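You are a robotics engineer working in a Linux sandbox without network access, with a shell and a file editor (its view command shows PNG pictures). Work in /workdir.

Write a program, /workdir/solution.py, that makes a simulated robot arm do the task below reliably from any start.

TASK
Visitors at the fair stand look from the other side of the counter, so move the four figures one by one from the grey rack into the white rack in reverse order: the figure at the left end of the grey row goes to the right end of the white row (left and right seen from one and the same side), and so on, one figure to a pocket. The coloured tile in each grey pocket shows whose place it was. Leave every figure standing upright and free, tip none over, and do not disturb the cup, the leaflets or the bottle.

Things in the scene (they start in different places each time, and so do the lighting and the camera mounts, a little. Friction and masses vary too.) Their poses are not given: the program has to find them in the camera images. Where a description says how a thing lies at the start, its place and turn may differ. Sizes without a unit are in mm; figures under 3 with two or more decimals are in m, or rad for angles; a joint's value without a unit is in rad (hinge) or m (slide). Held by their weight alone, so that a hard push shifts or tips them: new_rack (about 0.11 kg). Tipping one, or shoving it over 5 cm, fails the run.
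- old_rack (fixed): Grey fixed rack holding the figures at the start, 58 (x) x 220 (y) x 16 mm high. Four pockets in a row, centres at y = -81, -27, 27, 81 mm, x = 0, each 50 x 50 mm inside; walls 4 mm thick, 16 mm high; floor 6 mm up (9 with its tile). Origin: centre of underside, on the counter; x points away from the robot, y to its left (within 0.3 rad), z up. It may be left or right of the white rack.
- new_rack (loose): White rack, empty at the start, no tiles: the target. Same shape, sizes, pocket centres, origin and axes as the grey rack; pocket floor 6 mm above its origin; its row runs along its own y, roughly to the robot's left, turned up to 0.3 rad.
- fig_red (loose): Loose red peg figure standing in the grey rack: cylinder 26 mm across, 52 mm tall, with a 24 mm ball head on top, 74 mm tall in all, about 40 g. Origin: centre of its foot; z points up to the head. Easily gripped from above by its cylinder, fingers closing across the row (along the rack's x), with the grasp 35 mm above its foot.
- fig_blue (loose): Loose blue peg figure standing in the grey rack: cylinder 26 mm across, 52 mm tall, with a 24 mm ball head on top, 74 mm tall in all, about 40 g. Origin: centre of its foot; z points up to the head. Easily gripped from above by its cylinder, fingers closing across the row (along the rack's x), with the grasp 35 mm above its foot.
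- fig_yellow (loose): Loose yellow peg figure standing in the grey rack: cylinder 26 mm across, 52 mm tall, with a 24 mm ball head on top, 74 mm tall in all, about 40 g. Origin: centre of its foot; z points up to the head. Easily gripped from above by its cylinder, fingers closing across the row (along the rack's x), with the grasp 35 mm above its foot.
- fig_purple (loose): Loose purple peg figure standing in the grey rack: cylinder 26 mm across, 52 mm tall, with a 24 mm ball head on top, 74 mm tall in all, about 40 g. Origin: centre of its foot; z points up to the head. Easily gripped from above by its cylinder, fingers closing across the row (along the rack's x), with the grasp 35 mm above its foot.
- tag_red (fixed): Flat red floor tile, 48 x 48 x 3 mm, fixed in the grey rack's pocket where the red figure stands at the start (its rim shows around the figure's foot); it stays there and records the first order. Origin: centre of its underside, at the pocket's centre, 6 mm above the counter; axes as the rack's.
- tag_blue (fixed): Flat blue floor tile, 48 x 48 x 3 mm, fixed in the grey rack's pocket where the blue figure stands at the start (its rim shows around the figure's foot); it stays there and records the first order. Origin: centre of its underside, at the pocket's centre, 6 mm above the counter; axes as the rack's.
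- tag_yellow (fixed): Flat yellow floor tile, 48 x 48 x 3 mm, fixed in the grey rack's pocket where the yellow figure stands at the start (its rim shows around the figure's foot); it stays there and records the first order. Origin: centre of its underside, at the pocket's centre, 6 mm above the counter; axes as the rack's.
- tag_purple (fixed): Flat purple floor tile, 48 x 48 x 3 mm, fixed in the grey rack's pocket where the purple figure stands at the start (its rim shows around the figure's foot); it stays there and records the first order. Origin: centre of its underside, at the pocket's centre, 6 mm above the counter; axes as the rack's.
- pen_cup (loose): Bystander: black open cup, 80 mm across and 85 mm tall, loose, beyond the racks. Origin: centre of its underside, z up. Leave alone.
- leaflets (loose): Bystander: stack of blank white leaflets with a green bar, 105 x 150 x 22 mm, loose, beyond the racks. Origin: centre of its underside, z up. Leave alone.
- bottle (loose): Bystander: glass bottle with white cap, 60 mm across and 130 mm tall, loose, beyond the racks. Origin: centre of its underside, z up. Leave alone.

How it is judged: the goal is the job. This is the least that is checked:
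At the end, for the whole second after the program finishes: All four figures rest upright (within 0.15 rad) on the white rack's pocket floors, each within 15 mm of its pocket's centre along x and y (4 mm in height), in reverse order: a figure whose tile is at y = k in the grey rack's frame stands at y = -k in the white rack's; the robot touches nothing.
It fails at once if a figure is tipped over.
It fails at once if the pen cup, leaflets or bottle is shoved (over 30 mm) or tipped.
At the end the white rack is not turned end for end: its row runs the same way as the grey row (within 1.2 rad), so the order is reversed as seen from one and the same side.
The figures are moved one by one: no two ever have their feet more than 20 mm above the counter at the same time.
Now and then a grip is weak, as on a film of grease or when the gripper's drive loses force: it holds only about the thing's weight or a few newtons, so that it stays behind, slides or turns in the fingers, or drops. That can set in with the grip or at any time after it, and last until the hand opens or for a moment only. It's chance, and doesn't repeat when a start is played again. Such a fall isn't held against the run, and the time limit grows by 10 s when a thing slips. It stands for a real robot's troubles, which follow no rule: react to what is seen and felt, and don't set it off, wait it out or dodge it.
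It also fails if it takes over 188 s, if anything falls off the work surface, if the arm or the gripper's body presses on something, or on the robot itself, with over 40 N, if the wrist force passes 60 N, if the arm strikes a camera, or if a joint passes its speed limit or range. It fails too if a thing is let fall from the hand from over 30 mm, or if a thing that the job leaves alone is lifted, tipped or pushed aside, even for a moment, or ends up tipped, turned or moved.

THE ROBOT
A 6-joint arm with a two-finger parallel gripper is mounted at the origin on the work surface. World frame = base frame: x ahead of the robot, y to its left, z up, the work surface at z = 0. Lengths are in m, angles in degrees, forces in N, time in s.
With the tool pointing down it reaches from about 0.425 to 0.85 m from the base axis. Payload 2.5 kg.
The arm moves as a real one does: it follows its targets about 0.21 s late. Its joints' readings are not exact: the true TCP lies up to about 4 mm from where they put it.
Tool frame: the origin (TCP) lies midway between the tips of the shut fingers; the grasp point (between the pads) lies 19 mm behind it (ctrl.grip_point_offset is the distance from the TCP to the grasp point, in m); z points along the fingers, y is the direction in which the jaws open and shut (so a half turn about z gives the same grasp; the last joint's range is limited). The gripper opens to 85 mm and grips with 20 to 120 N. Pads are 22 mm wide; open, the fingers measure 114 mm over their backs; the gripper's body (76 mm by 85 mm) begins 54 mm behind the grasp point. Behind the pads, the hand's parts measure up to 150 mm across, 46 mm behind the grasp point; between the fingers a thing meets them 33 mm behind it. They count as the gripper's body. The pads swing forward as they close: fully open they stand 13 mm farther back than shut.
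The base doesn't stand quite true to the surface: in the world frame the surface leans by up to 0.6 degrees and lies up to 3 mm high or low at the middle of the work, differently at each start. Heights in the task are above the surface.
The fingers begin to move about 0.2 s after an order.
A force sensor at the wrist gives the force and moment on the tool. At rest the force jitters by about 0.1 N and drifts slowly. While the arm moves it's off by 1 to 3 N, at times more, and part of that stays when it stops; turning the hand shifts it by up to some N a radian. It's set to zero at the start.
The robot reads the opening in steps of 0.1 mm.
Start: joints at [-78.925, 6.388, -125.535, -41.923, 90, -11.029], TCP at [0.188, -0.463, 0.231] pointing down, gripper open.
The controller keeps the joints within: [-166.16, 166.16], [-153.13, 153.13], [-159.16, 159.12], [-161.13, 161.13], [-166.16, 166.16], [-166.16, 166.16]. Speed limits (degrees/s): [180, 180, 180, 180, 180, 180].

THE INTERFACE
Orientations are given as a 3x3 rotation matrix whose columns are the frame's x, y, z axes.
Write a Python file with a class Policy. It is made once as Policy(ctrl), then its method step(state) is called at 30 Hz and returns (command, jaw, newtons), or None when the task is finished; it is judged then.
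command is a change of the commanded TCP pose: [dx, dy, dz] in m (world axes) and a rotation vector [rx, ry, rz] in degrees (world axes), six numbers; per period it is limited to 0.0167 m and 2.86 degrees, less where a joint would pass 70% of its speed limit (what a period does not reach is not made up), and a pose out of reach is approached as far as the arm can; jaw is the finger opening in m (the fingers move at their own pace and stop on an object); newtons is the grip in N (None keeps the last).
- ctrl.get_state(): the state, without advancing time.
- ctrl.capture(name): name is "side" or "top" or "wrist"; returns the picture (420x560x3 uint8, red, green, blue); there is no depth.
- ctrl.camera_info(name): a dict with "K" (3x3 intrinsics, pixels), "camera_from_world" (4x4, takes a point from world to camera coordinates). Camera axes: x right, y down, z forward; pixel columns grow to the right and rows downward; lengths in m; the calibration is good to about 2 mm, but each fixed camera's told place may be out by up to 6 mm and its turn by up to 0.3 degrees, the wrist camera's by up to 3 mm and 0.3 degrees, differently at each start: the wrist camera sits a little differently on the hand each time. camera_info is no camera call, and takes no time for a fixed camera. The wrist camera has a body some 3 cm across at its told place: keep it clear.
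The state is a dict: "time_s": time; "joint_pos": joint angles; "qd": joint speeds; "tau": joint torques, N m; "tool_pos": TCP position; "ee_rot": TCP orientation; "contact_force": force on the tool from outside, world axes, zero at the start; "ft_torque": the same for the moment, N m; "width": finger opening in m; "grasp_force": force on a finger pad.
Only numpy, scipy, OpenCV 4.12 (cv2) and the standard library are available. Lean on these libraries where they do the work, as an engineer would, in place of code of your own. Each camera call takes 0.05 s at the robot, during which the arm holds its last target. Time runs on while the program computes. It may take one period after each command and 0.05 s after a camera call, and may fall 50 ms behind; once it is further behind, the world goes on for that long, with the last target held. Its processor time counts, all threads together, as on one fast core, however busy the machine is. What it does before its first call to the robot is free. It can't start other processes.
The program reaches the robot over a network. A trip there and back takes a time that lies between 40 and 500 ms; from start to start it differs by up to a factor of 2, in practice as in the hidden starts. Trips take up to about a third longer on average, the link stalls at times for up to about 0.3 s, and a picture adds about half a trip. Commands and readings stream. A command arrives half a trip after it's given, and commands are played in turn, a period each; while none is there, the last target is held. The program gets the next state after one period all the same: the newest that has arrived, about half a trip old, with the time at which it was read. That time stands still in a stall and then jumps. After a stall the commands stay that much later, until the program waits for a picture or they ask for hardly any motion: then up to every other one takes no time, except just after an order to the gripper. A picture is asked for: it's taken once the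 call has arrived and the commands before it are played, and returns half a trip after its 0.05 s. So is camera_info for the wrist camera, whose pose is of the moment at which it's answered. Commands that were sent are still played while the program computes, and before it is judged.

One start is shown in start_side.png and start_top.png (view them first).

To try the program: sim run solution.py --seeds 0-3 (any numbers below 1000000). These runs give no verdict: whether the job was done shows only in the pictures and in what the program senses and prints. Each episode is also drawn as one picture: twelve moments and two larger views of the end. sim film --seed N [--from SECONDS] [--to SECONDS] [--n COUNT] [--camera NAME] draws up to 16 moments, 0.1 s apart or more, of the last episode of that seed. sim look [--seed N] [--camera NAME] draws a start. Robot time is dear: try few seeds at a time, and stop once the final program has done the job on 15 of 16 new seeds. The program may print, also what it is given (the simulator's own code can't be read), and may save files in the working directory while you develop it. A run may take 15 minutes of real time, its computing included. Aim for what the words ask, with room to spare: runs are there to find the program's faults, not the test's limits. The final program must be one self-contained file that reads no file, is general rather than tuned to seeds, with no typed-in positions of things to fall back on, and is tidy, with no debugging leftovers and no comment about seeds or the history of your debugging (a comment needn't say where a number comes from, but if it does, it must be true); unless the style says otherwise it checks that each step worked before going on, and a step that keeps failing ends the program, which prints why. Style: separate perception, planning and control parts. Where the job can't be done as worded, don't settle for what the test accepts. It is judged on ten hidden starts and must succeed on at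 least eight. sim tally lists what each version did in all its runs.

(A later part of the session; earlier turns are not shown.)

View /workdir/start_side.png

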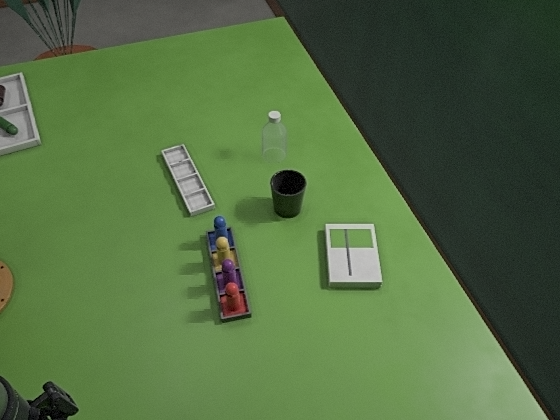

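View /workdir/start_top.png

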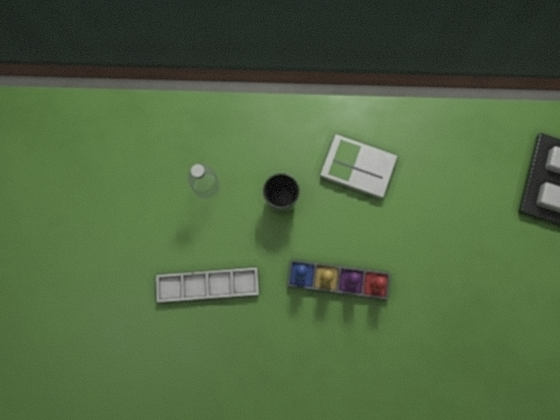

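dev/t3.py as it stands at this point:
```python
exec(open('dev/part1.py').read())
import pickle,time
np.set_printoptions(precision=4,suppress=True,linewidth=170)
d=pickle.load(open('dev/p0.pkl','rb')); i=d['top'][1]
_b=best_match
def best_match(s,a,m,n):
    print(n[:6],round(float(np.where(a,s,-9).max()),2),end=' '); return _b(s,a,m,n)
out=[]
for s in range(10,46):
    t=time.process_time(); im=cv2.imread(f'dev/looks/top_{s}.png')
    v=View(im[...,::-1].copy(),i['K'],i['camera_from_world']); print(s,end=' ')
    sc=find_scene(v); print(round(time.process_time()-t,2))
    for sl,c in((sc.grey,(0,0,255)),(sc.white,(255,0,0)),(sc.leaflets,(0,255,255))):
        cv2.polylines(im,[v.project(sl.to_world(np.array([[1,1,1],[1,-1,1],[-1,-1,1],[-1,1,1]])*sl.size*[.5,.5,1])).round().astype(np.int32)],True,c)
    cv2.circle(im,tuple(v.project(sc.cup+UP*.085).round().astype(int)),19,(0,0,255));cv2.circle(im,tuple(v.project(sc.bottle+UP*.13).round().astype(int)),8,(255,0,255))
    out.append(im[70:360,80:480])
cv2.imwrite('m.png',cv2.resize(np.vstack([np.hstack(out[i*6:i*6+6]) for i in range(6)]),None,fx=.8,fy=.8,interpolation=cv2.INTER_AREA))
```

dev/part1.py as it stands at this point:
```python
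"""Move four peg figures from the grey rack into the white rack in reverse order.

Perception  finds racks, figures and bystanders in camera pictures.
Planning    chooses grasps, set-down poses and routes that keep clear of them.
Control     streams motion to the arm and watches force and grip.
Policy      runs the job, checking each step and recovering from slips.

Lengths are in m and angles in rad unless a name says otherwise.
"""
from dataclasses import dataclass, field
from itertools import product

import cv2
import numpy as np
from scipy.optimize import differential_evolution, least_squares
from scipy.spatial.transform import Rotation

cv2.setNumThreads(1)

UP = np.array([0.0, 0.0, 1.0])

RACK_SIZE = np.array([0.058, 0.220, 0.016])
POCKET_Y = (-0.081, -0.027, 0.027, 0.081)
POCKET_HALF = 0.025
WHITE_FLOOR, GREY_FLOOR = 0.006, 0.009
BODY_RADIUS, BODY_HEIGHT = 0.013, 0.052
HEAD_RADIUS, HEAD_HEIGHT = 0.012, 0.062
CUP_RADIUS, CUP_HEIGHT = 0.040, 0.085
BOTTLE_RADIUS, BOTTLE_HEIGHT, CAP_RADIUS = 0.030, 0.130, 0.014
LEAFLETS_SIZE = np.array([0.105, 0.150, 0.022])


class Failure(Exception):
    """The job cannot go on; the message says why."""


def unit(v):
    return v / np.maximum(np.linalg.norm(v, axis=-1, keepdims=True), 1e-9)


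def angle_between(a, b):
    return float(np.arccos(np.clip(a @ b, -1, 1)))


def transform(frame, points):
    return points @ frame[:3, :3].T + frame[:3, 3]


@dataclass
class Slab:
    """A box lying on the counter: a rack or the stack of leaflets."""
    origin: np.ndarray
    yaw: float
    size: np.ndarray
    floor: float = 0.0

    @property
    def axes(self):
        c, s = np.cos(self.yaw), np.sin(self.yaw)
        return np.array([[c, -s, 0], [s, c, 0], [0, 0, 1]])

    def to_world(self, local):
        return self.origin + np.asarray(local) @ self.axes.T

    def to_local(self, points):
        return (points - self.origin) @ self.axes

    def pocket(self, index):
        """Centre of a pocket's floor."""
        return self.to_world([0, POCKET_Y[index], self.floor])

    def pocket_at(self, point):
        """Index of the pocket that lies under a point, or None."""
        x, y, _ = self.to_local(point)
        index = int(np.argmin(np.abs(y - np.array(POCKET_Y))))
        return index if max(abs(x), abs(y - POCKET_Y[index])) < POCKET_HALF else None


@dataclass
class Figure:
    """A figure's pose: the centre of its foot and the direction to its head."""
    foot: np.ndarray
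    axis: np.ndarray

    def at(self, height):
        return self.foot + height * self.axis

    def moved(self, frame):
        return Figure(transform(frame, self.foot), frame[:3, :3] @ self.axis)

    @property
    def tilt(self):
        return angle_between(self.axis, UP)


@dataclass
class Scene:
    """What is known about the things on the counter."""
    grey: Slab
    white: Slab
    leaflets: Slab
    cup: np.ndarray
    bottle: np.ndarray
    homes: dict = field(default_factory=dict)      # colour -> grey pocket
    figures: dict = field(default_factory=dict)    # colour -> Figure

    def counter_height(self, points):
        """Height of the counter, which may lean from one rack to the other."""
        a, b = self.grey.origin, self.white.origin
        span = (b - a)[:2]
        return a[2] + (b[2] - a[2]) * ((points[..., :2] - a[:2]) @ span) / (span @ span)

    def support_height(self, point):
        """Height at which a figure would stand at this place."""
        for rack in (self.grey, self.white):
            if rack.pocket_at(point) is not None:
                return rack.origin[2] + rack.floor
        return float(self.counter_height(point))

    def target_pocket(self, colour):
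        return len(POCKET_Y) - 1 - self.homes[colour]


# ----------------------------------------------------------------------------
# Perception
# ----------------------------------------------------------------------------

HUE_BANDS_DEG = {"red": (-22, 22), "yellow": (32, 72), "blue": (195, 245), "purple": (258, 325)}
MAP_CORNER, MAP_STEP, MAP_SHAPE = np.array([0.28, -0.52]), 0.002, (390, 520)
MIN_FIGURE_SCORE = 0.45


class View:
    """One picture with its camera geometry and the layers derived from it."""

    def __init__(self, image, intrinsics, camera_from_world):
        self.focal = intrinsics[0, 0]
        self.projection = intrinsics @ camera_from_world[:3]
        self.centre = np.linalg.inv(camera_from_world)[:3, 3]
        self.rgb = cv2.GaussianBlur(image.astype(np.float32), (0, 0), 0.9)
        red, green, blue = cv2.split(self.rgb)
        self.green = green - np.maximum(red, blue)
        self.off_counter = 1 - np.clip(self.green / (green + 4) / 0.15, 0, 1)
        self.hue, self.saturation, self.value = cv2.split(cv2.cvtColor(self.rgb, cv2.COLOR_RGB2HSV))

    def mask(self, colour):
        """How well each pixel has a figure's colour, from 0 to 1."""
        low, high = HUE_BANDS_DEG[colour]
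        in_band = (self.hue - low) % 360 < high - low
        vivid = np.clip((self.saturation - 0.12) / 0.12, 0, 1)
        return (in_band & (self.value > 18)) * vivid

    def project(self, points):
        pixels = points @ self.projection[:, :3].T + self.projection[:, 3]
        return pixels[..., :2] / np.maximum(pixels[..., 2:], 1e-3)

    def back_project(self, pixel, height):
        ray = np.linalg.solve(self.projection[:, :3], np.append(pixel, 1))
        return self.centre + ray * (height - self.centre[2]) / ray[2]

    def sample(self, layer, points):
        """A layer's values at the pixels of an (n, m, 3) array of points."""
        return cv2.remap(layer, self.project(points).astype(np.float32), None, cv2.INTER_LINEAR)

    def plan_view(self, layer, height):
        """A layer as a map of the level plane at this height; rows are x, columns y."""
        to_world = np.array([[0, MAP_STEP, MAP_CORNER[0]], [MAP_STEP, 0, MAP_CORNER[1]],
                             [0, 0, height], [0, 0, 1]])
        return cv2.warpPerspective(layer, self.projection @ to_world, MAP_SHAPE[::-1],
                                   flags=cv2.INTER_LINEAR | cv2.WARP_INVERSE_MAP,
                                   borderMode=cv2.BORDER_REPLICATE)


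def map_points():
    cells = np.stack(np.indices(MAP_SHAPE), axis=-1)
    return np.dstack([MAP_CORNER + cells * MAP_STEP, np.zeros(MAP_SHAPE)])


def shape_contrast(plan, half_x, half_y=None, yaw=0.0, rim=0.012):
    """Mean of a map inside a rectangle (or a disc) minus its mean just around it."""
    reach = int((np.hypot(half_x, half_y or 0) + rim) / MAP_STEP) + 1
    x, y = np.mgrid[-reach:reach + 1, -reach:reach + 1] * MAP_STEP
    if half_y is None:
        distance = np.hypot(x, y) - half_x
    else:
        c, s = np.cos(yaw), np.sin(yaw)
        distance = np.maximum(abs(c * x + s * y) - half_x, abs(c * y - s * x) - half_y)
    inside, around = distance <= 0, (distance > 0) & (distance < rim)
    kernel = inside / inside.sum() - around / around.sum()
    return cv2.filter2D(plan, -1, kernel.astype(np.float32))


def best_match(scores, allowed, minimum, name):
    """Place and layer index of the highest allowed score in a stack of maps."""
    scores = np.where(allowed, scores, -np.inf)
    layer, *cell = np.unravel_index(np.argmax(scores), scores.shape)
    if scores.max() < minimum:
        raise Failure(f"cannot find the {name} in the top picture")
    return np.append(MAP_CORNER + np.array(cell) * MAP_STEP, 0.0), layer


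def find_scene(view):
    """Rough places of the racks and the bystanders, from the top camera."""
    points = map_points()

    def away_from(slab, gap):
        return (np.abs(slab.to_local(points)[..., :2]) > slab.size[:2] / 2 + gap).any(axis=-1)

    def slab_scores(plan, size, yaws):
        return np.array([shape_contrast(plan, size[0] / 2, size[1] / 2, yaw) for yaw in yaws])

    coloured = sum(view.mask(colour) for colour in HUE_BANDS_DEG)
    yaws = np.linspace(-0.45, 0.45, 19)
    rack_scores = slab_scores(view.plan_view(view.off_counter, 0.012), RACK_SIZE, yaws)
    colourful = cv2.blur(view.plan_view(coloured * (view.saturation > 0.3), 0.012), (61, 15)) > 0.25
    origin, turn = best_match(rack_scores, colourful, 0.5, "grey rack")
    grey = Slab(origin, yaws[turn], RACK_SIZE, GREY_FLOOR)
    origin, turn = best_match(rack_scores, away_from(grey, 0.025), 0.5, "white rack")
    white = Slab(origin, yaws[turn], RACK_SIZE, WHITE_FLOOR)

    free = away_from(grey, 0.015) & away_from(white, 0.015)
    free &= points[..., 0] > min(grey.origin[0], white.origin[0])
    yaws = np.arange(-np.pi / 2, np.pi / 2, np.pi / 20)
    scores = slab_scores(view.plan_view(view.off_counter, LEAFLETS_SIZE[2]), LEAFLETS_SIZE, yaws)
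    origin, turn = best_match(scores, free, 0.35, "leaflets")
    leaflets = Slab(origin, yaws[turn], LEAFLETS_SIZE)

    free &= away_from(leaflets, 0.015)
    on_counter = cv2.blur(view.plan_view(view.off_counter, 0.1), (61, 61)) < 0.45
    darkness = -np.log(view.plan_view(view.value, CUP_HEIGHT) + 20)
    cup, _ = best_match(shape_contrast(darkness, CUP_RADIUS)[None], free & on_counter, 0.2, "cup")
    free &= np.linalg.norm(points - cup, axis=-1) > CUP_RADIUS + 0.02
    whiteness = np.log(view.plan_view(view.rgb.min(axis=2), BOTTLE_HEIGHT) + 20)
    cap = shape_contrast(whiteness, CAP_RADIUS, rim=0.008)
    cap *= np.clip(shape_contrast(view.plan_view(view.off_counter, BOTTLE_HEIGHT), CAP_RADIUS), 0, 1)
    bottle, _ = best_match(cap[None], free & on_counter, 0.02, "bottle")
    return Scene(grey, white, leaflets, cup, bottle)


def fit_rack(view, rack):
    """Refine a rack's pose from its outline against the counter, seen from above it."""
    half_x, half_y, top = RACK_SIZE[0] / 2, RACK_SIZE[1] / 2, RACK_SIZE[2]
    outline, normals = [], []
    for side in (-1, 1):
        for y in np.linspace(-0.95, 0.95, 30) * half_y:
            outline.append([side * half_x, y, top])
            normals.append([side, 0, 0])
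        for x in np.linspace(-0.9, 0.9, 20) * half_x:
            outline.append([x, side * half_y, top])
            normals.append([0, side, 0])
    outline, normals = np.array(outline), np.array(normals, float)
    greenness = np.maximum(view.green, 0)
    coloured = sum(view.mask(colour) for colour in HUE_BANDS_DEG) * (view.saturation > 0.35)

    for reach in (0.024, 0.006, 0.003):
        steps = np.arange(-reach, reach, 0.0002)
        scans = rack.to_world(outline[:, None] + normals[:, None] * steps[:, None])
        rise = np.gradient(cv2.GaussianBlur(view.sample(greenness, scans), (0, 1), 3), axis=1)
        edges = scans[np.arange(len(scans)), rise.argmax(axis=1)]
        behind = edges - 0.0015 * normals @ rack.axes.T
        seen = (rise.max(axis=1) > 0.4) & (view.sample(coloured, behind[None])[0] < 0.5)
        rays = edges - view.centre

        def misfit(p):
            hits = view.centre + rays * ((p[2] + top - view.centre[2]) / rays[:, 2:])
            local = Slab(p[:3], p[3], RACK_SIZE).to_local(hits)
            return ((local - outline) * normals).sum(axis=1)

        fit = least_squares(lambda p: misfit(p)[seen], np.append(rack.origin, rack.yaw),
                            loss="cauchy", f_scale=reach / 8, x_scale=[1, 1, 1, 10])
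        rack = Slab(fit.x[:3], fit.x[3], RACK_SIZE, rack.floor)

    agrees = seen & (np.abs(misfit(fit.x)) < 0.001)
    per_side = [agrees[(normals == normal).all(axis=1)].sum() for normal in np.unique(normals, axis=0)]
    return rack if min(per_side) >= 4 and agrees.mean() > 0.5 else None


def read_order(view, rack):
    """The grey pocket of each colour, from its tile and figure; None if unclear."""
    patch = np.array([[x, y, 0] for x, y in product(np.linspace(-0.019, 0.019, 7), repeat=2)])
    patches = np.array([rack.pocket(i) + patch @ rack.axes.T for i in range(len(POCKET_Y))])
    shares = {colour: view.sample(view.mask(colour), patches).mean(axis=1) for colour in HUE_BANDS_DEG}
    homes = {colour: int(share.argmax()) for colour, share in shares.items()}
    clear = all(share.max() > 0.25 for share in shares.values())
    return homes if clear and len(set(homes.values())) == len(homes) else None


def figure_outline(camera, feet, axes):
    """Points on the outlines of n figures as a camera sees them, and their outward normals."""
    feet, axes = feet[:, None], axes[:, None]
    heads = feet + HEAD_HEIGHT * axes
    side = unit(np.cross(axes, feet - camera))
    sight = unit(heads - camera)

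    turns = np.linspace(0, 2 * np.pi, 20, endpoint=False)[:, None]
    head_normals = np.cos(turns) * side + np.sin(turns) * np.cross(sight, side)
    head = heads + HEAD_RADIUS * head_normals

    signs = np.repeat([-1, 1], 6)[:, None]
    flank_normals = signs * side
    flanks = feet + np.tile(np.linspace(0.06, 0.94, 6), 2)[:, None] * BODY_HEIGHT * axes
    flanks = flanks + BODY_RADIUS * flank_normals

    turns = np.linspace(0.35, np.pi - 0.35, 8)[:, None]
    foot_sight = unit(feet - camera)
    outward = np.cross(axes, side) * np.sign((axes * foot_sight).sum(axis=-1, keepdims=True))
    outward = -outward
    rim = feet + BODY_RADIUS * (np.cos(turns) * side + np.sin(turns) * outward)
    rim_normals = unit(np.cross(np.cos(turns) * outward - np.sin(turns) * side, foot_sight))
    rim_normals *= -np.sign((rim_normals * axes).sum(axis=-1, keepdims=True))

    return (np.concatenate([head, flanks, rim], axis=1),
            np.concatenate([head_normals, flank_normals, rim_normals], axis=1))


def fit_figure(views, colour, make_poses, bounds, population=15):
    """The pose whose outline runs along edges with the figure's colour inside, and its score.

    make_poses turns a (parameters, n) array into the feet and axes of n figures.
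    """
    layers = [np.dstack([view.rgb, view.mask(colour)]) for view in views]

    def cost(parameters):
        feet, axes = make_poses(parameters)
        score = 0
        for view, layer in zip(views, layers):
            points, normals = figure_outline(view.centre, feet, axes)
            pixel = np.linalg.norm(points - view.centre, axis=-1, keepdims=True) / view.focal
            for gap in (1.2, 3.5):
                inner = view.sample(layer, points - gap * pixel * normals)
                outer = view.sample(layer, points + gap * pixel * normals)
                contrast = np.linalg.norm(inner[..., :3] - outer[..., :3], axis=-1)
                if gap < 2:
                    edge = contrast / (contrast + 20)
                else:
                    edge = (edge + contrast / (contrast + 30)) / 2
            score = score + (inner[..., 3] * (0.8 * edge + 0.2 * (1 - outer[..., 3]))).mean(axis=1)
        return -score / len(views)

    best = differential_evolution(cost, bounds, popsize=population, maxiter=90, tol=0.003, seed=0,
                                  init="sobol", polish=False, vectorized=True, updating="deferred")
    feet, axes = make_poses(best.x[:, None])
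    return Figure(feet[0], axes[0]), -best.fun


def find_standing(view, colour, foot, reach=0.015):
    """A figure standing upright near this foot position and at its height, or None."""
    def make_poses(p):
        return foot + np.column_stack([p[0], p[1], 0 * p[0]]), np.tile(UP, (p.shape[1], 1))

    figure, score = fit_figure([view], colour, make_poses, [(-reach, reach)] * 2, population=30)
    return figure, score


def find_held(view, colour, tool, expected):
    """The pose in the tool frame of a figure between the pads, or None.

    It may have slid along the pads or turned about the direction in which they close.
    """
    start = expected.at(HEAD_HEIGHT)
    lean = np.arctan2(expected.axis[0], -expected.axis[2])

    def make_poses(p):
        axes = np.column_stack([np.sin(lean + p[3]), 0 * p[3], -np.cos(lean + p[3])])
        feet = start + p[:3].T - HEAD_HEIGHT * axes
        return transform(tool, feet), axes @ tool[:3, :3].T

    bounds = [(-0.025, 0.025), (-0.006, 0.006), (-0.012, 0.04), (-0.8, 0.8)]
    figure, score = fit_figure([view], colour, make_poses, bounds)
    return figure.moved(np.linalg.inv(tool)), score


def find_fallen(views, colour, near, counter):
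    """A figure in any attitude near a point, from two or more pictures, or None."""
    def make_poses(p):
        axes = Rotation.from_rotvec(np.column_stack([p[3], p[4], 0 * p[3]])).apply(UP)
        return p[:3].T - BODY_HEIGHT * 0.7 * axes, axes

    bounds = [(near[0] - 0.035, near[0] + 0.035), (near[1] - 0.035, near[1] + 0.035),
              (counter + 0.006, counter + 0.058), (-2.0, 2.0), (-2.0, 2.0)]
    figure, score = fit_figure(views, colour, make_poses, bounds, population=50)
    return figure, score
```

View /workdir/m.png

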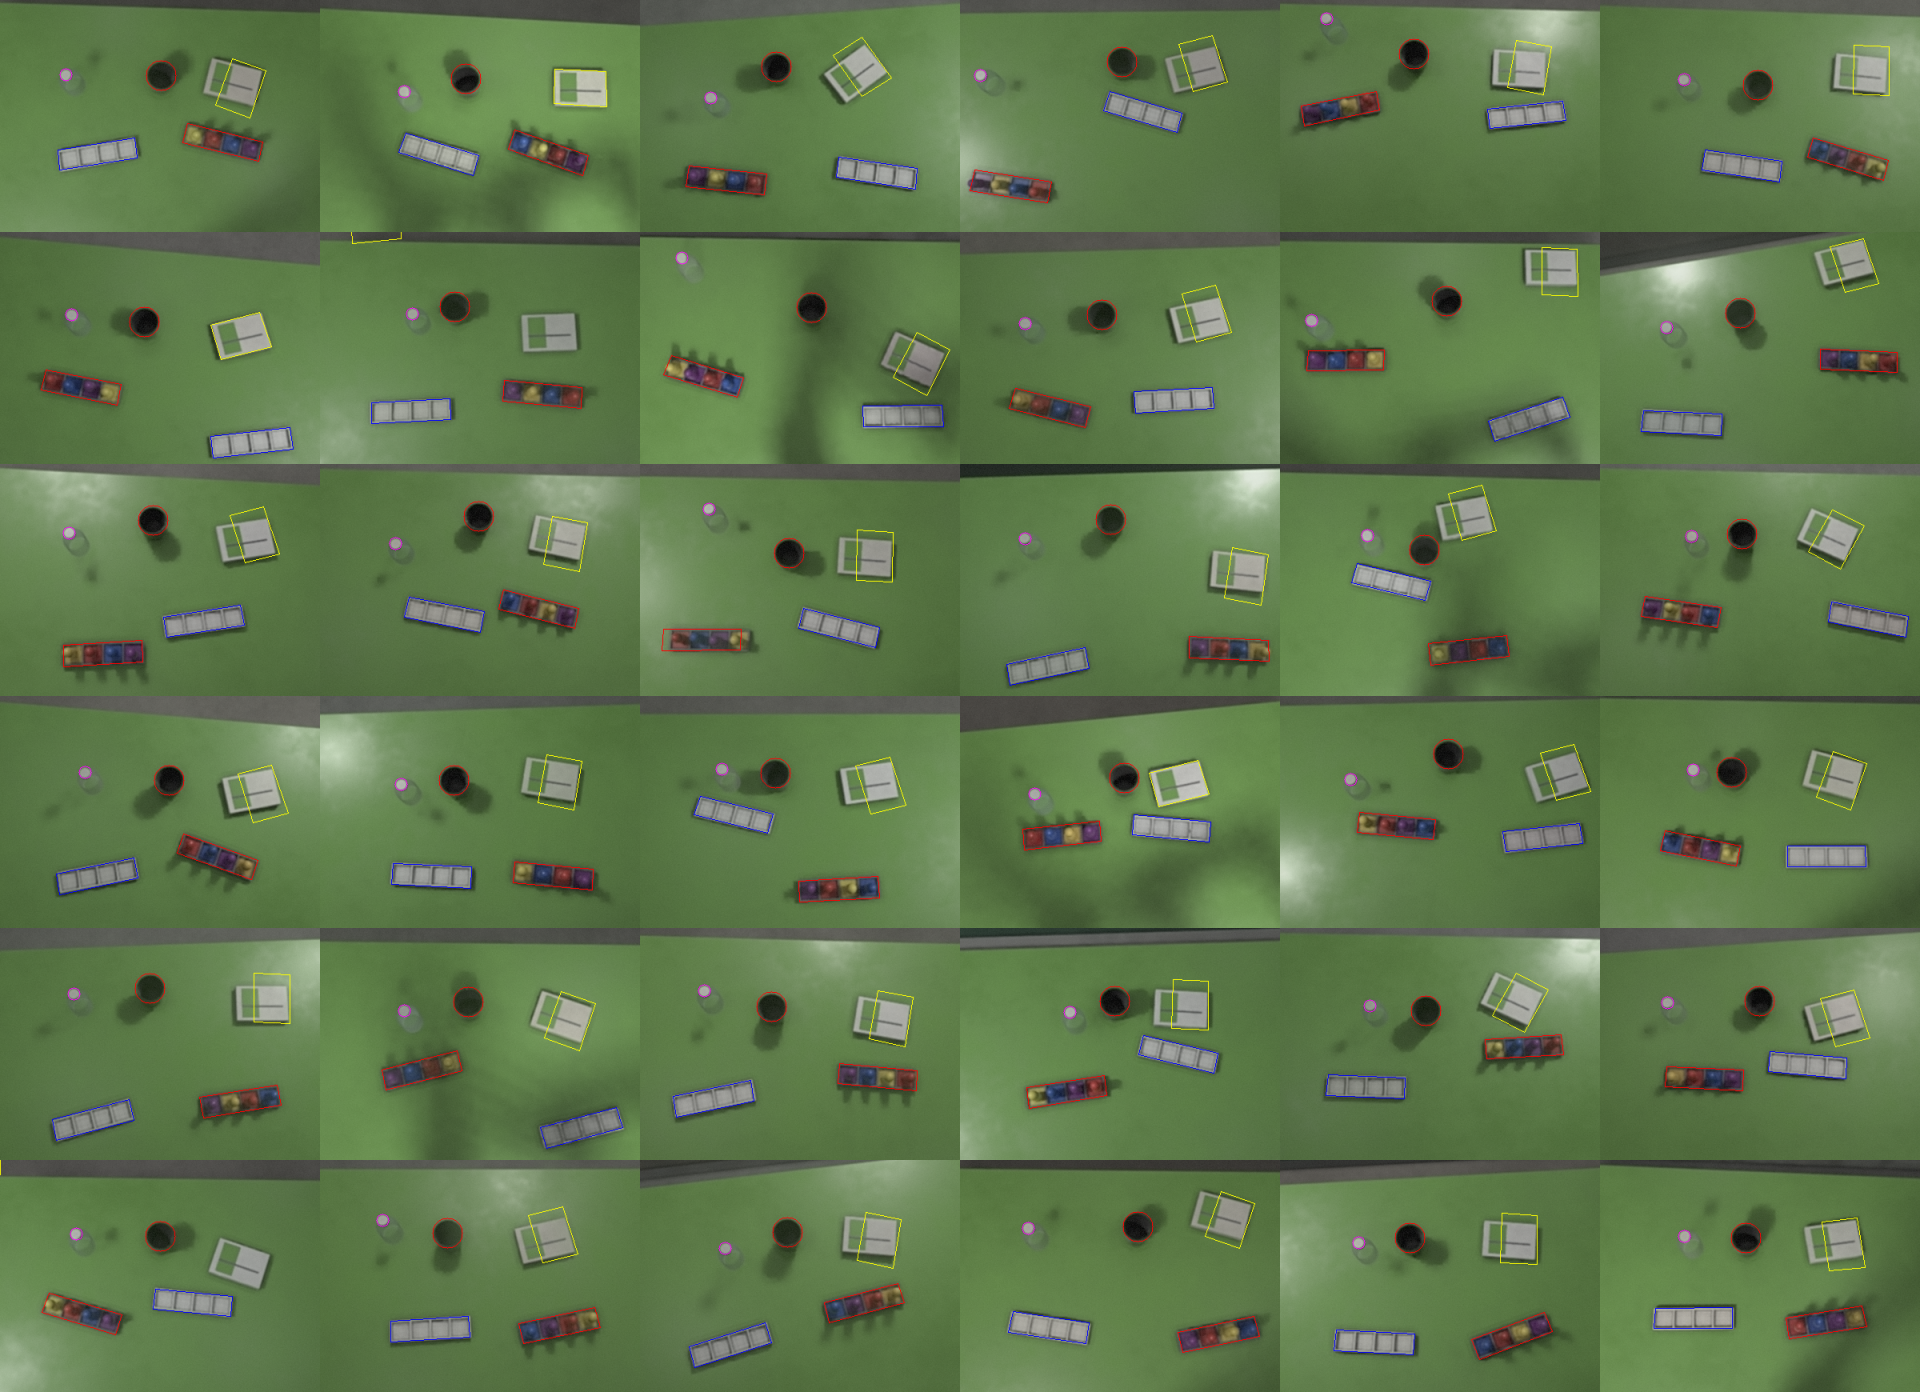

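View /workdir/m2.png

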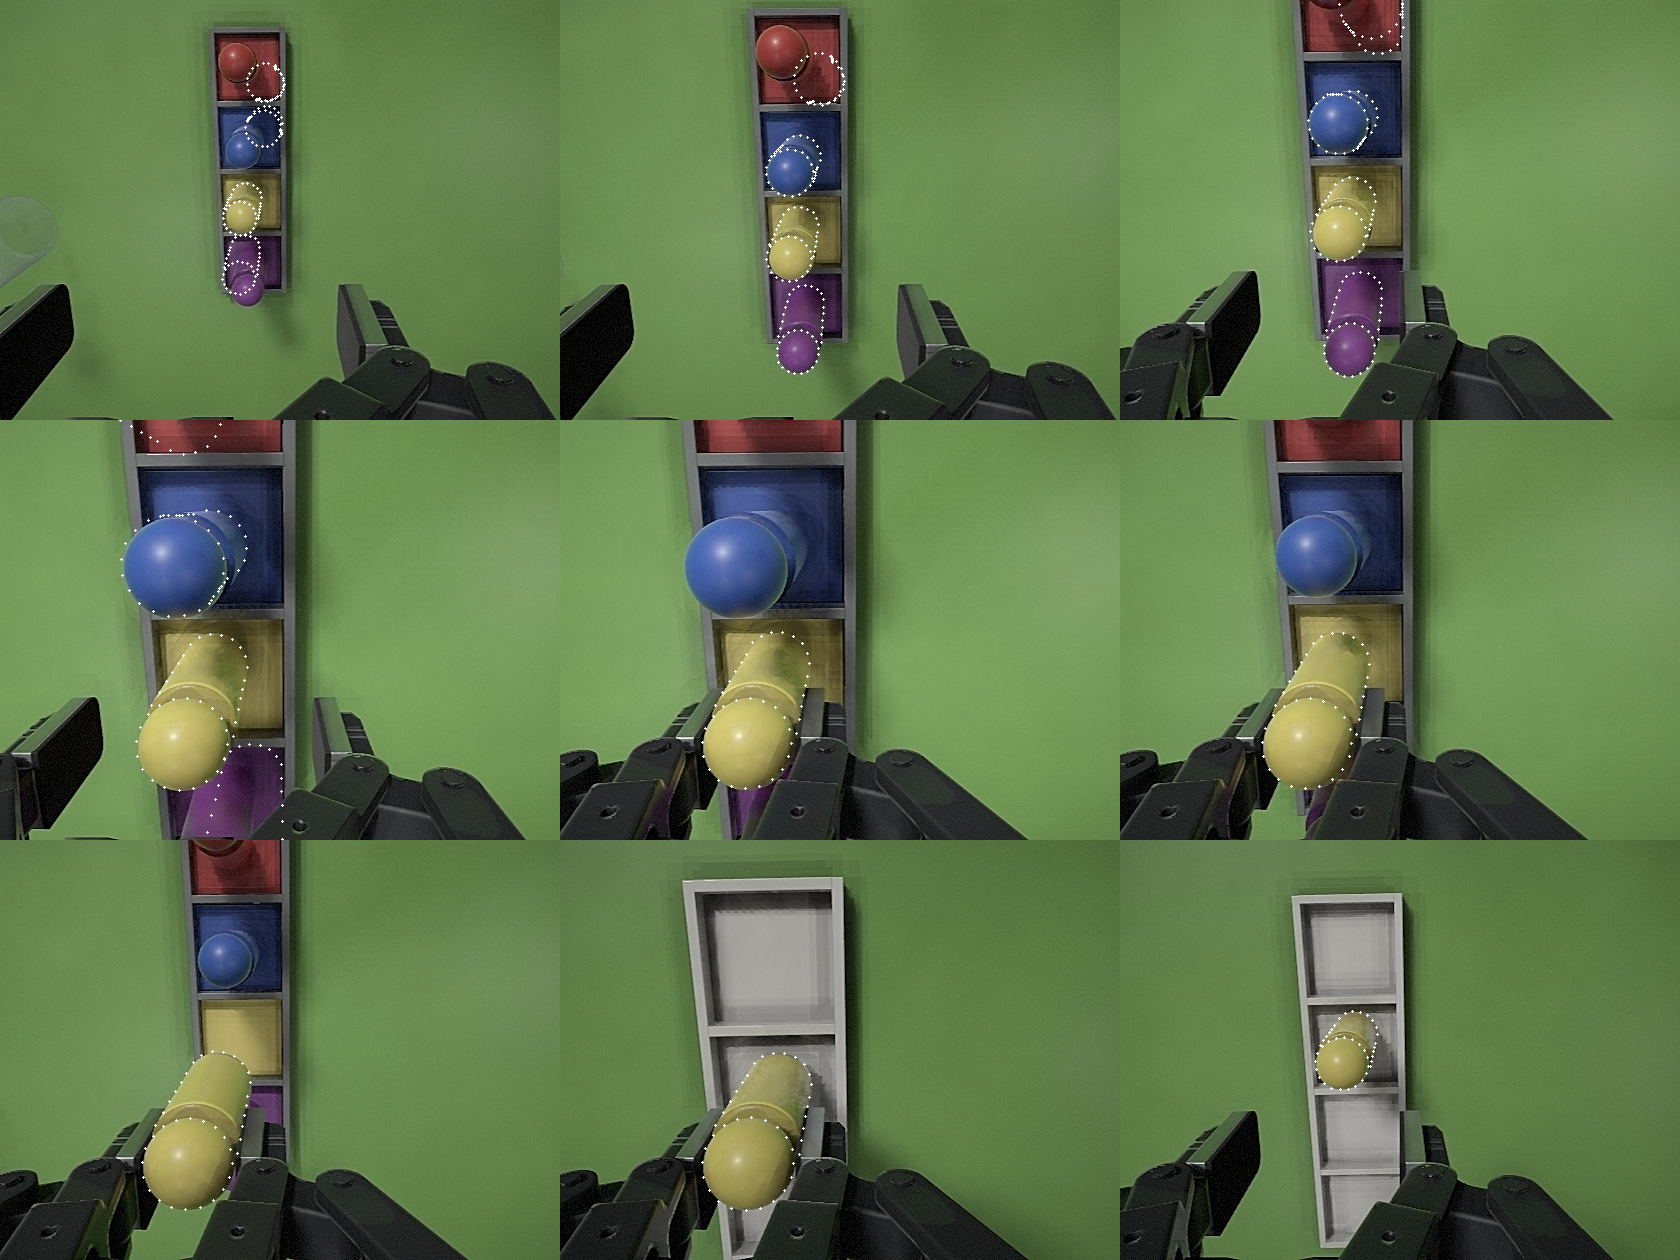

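```bash
cd /workdir; python3 - <<'E'
s=open('dev/part1.py').read()
a=s.index('def fit_figure'); b=s.index('    best = differential_evolution')
s=s[:a]+'''def edge_field(view):
    """Edge direction as a doubled-angle vector of length 0 to 1, at a fine and a broad scale."""
    gx, gy = (cv2.Sobel(view.rgb, cv2.CV_32F, *order, scale=1 / 8) for order in ((1, 0), (0, 1)))
    total = np.ones((1, 3))
    xx, yy, xy = (cv2.transform(a * b, total) for a, b in ((gx, gx), (gy, gy), (gx, gy)))
    tensor = np.dstack([xx - yy, 2 * xy, xx + yy])
    strength = np.sqrt(tensor[..., 2:])
    fine = tensor[..., :2] / ((strength + 0.1) * (strength + 12))
    tensor = cv2.GaussianBlur(tensor, (0, 0), 1.3)
    return fine + tensor[..., :2] / (tensor[..., 2:] + 8)


def fit_figure(views, colour, make_poses, bounds, population=15):
    """The pose whose outline runs along edges with the figure's colour inside, and its score.

    make_poses turns a (parameters, n) array into the feet and axes of n figures.
    """
    masks = [cv2.GaussianBlur(view.mask(colour), (0, 0), 1.0) for view in views]

    def cost(parameters):
        feet, axes = make_poses(parameters)
        score = 0
        for view, mask in zip(views, masks):
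            points, normals = figure_outline(view.centre, feet, axes)
            pixels = view.project(points)
            outward = unit(view.project(points + 0.001 * normals) - pixels)
            nx, ny = outward[..., 0], outward[..., 1]
            edges = lookup(view.edges, pixels)
            along_edge = (edges[..., 0] * (nx * nx - ny * ny) + edges[..., 1] * 2 * nx * ny) / 2
            inside = lookup(mask, pixels - 3 * outward)
            score = score + (inside * (0.85 * along_edge + 0.15)).mean(axis=1)
        return -score / len(views)

'''+s[b:]
a=s.index('def edge_field'); b=s.index('def fit_figure')
ef=s[a:b]; s=s[:a]+s[b:]
ef='    @cached_property\n'+''.join('    '+l if l.strip() else l for l in ef.rstrip().replace('edge_field(view)','edges(self)').replace('view.','self.').splitlines(True))+'\n\n'
s=s.replace('    def mask(self',ef+'    def mask(self')
s=s.replace('from itertools','from functools import cached_property\nfrom itertools')
s=s.replace('cv2.remap(layer, self.project(points).astype(np.float32), None, cv2.INTER_LINEAR)','lookup(layer, self.project(points))')
s=s.replace('class View:','''def lookup(layer, pixels):
    return cv2.remap(layer, pixels.astype(np.float32), None, cv2.INTER_LINEAR)


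class View:''')
s=s.replace('''cv2.blur(view.plan_view(coloured * (view.saturation > 0.3), 0.012), (61, 15)) > 0.25''','''cv2.blur(view.plan_view(coloured, 0.012), (91, 21)) > 0.2''')
s=s.replace('''    scores = slab_scores(view.plan_view(view.off_counter, LEAFLETS_SIZE[2]), LEAFLETS_SIZE, yaws)
    origin, turn = best_match(scores, free, 0.35, "leaflets")''','''    paper = view.plan_view(view.off_counter, LEAFLETS_SIZE[2]) * free
    paper = cv2.morphologyEx(paper, cv2.MORPH_CLOSE, np.ones((17, 17)))    # fills the green bar
    origin, turn = best_match(slab_scores(paper, LEAFLETS_SIZE, yaws), free, 0.35, "leaflets")''')
open('dev/part1.py','w').write(s)
E
python3 dev/t3.py; python3 dev/t4.py
```

View /workdir/m.png

View /workdir/m2.png

```text
10 grey r 0.89 white  0.76 leafle 0.58 cup 0.59 bottle 0.28 0.58
11 grey r 0.9 white  0.76 leafle 0.54 cup 0.84 bottle 0.24 0.48
12 grey r 0.88 white  0.77 leafle 0.51 cup 0.87 bottle 0.25 0.49
13 grey r 0.77 white  0.78 leafle 0.58 cup 0.56 bottle 0.29 0.52
14 grey r 0.83 white  0.83 leafle 0.54 cup 0.9 bottle 0.31 0.5
15 grey r 0.88 white  0.84 leafle 0.52 cup 0.53 bottle 0.28 0.49
16 grey r 0.9 white  0.8 leafle 0.57 cup 0.84 bottle 0.28 0.51
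17 grey r 0.89 white  0.7 leafle 0.5 cup 0.55 bottle 0.23 0.51
18 grey r 0.89 white  0.79 leafle 0.59 cup 0.79 bottle 0.23 0.52
19 grey r 0.9 white  0.81 leafle 0.53 cup 0.6 bottle 0.25 0.52
20 grey r 0.89 white  0.77 leafle 0.51 cup 0.85 bottle 0.29 0.52
21 grey r 0.87 white  0.66 leafle 0.48 cup 0.53 bottle 0.19 0.54
22 grey r 0.86 white  0.81 leafle 0.57 cup 0.97 bottle 0.27 0.5
23 grey r 0.9 white  0.86 leafle 0.56 cup 0.9 bottle 0.33 0.49
24 grey r 0.85 white  0.84 leafle 0.56 cup 0.83 bottle 0.34 0.48
25 grey r 0.88 white  0.66 leafle 0.57 cup 0.58 bottle 0.21 0.5
26 grey r 0.87 white  0.77 leafle 0.52 cup 0.59 bottle 0.27 0.47
27 grey r 0.89 white  0.86 leafle 0.55 cup 0.89 bottle 0.32 0.5
28 grey r 0.9 white  0.76 leafle 0.51 cup 0.86 bottle 0.22 0.49
29 grey r 0.88 white  0.76 leafle 0.44 cup 0.88 bottle 0.28 0.49
30 grey r 0.9 white  0.73 leafle 0.51 cup 0.59 bottle 0.25 0.46
31 grey r 0.91 white  0.82 leafle 0.56 cup 0.84 bottle 0.27 0.46
32 grey r 0.89 white  0.85 leafle 0.54 cup 0.83 bottle 0.34 0.51
33 grey r 0.87 white  0.81 leafle 0.6 cup 0.78 bottle 0.3 0.53
34 grey r 0.87 white  0.75 leafle 0.49 cup 0.52 bottle 0.24 0.49
35 grey r 0.89 white  0.74 leafle 0.59 cup 0.49 bottle 0.21 0.48
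36 grey r 0.88 white  0.77 leafle 0.55 cup 0.64 bottle 0.32 0.49
37 grey r 0.89 white  0.77 leafle 0.52 cup 0.83 bottle 0.3 0.49
38 grey r 0.88 white  0.71 leafle 0.54 cup 0.64 bottle 0.23 0.48
39 grey r 0.9 white  0.85 leafle 0.57 cup 0.87 bottle 0.29 0.48
40 grey r 0.88 white  0.75 leafle 0.52 cup 0.6 bottle 0.29 0.45
41 grey r 0.89 white  0.79 leafle 0.54 cup 0.43 bottle 0.3 0.46
42 grey r 0.88 white  0.77 leafle 0.56 cup 0.57 bottle 0.26 0.46
43 grey r 0.86 white  0.81 leafle 0.62 cup 0.76 bottle 0.31 0.45
44 grey r 0.9 white  0.84 leafle 0.55 cup 0.89 bottle 0.28 0.5
45 grey r 0.87 white  0.8 leafle 0.56 cup 0.82 bottle 0.27 0.52
Scene(grey=Slab(origin=array([0.472, 0.214, 0.   ]), yaw=np.float64(-0.2), size=array([0.058, 0.22 , 0.016]), floor=0.009), white=Slab(origin=array([ 0.458, -0.202,  0.   ]), yaw=np.float64(-0.25), size=array([0.058, 0.22 , 0.016]), floor=0.006), leaflets=Slab(origin=array([ 0.746, -0.172,  0.   ]), yaw=np.float64(0.6283185307179586), size=array([0.105, 0.15 , 0.022]), floor=0.0), cup=array([0.762, 0.052, 0.   ]), bottle=array([0.678, 0.224, 0.   ]), homes={}, figures={})
Slab(origin=array([ 0.4589, -0.2065,  0.0026]), yaw=np.float64(-0.22986697567123762), size=array([0.058, 0.22 , 0.016]), floor=0.006)
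Slab(origin=array([ 0.4588, -0.2063,  0.0027]), yaw=np.float64(-0.2295017172601261), size=array([0.058, 0.22 , 0.016]), floor=0.006)
Slab(origin=array([ 0.471 ,  0.2095, -0.0008]), yaw=np.float64(-0.19118069123532436), size=array([0.058, 0.22 , 0.016]), floor=0.009)
Slab(origin=array([ 0.471 ,  0.2095, -0.001 ]), yaw=np.float64(-0.1909647038231376), size=array([0.058, 0.22 , 0.016]), floor=0.009)
{'red': 0, 'yellow': 2, 'blue': 1, 'purple': 3}
4 red [ 0.0038 -0.0814  0.009 ] 0.62 0.23
4 yellow [0.0043 0.0235 0.009 ] 0.59 0.02
4 blue [ 0.0017 -0.0237  0.009 ] 0.6 0.02
4 purple [0.0008 0.0802 0.009 ] 0.49 0.03
5 red [ 0.0047 -0.0808  0.009 ] 0.56 0.04
5 yellow [0.003  0.0231 0.009 ] 0.61 0.02
5 blue [ 0.0018 -0.0243  0.009 ] 0.6 0.02
5 purple [0.0009 0.0806 0.009 ] 0.56 0.03
6 red [-0.0026 -0.069   0.009 ] 0.29 0.04
6 yellow [0.0025 0.023  0.009 ] 0.63 0.02
6 blue [ 0.0013 -0.0237  0.009 ] 0.64 0.03
6 purple [0.0008 0.0808 0.009 ] 0.56 0.02
7 red [ 0.0069 -0.0693  0.009 ] 0.1 0.05
7 yellow [0.0027 0.0234 0.009 ] 0.61 0.03
7 blue [ 0.0015 -0.0234  0.009 ] 0.48 0.03
7 purple [-0.012   0.0729  0.009 ] 0.17 0.02
empty (Figure(foot=array([0.4617, 0.2292, 0.008 ]), axis=array([0., 0., 1.])), np.float64(0.3963733282226586))
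9 Figure(foot=array([ 0.0083, -0.002 ,  0.0285]), axis=array([-0.028 ,  0.    , -0.9996])) 0.68 0.07
10 Figure(foot=array([ 0.0081, -0.0018,  0.0279]), axis=array([-0.0198,  0.    , -0.9998])) 0.68 0.06
11 Figure(foot=array([ 0.0089, -0.001 ,  0.0256]), axis=array([-0.0163, -0.    , -0.9999])) 0.68 0.05
12 Figure(foot=array([ 0.008 , -0.0012,  0.0261]), axis=array([-0.0061, -0.    , -1.    ])) 0.64 0.08
13 Figure(foot=array([ 0.0081, -0.0014,  0.0268]), axis=array([-0.0103,  0.    , -0.9999])) 0.65 0.07
14 Figure(foot=array([ 0.0089, -0.0027,  0.0228]), axis=array([-0.0014, -0.    , -1.    ])) 0.63 0.07
(Figure(foot=array([0.0161, 0.0049, 0.0622]), axis=array([ 0.1365,  0.    , -0.9906])), np.float64(0.385918424682109))
[-0.0001 -0.0327  0.006 ] 0.6061944380043899
red [ 0.0068 -0.0862 -0.0137] [-0.0156  0.0679  0.9976] 0.44 0.44
yellow [0.0111 0.041  0.0064] [-0.171  -0.2375  0.9562] 0.73 0.48
blue [ 0.0064 -0.0185  0.0072] [-0.0899 -0.0693  0.9935] 0.67 0.56
purple [0.0129 0.0736 0.0087] [-0.1629  0.1648  0.9728] 0.64 0.49
```

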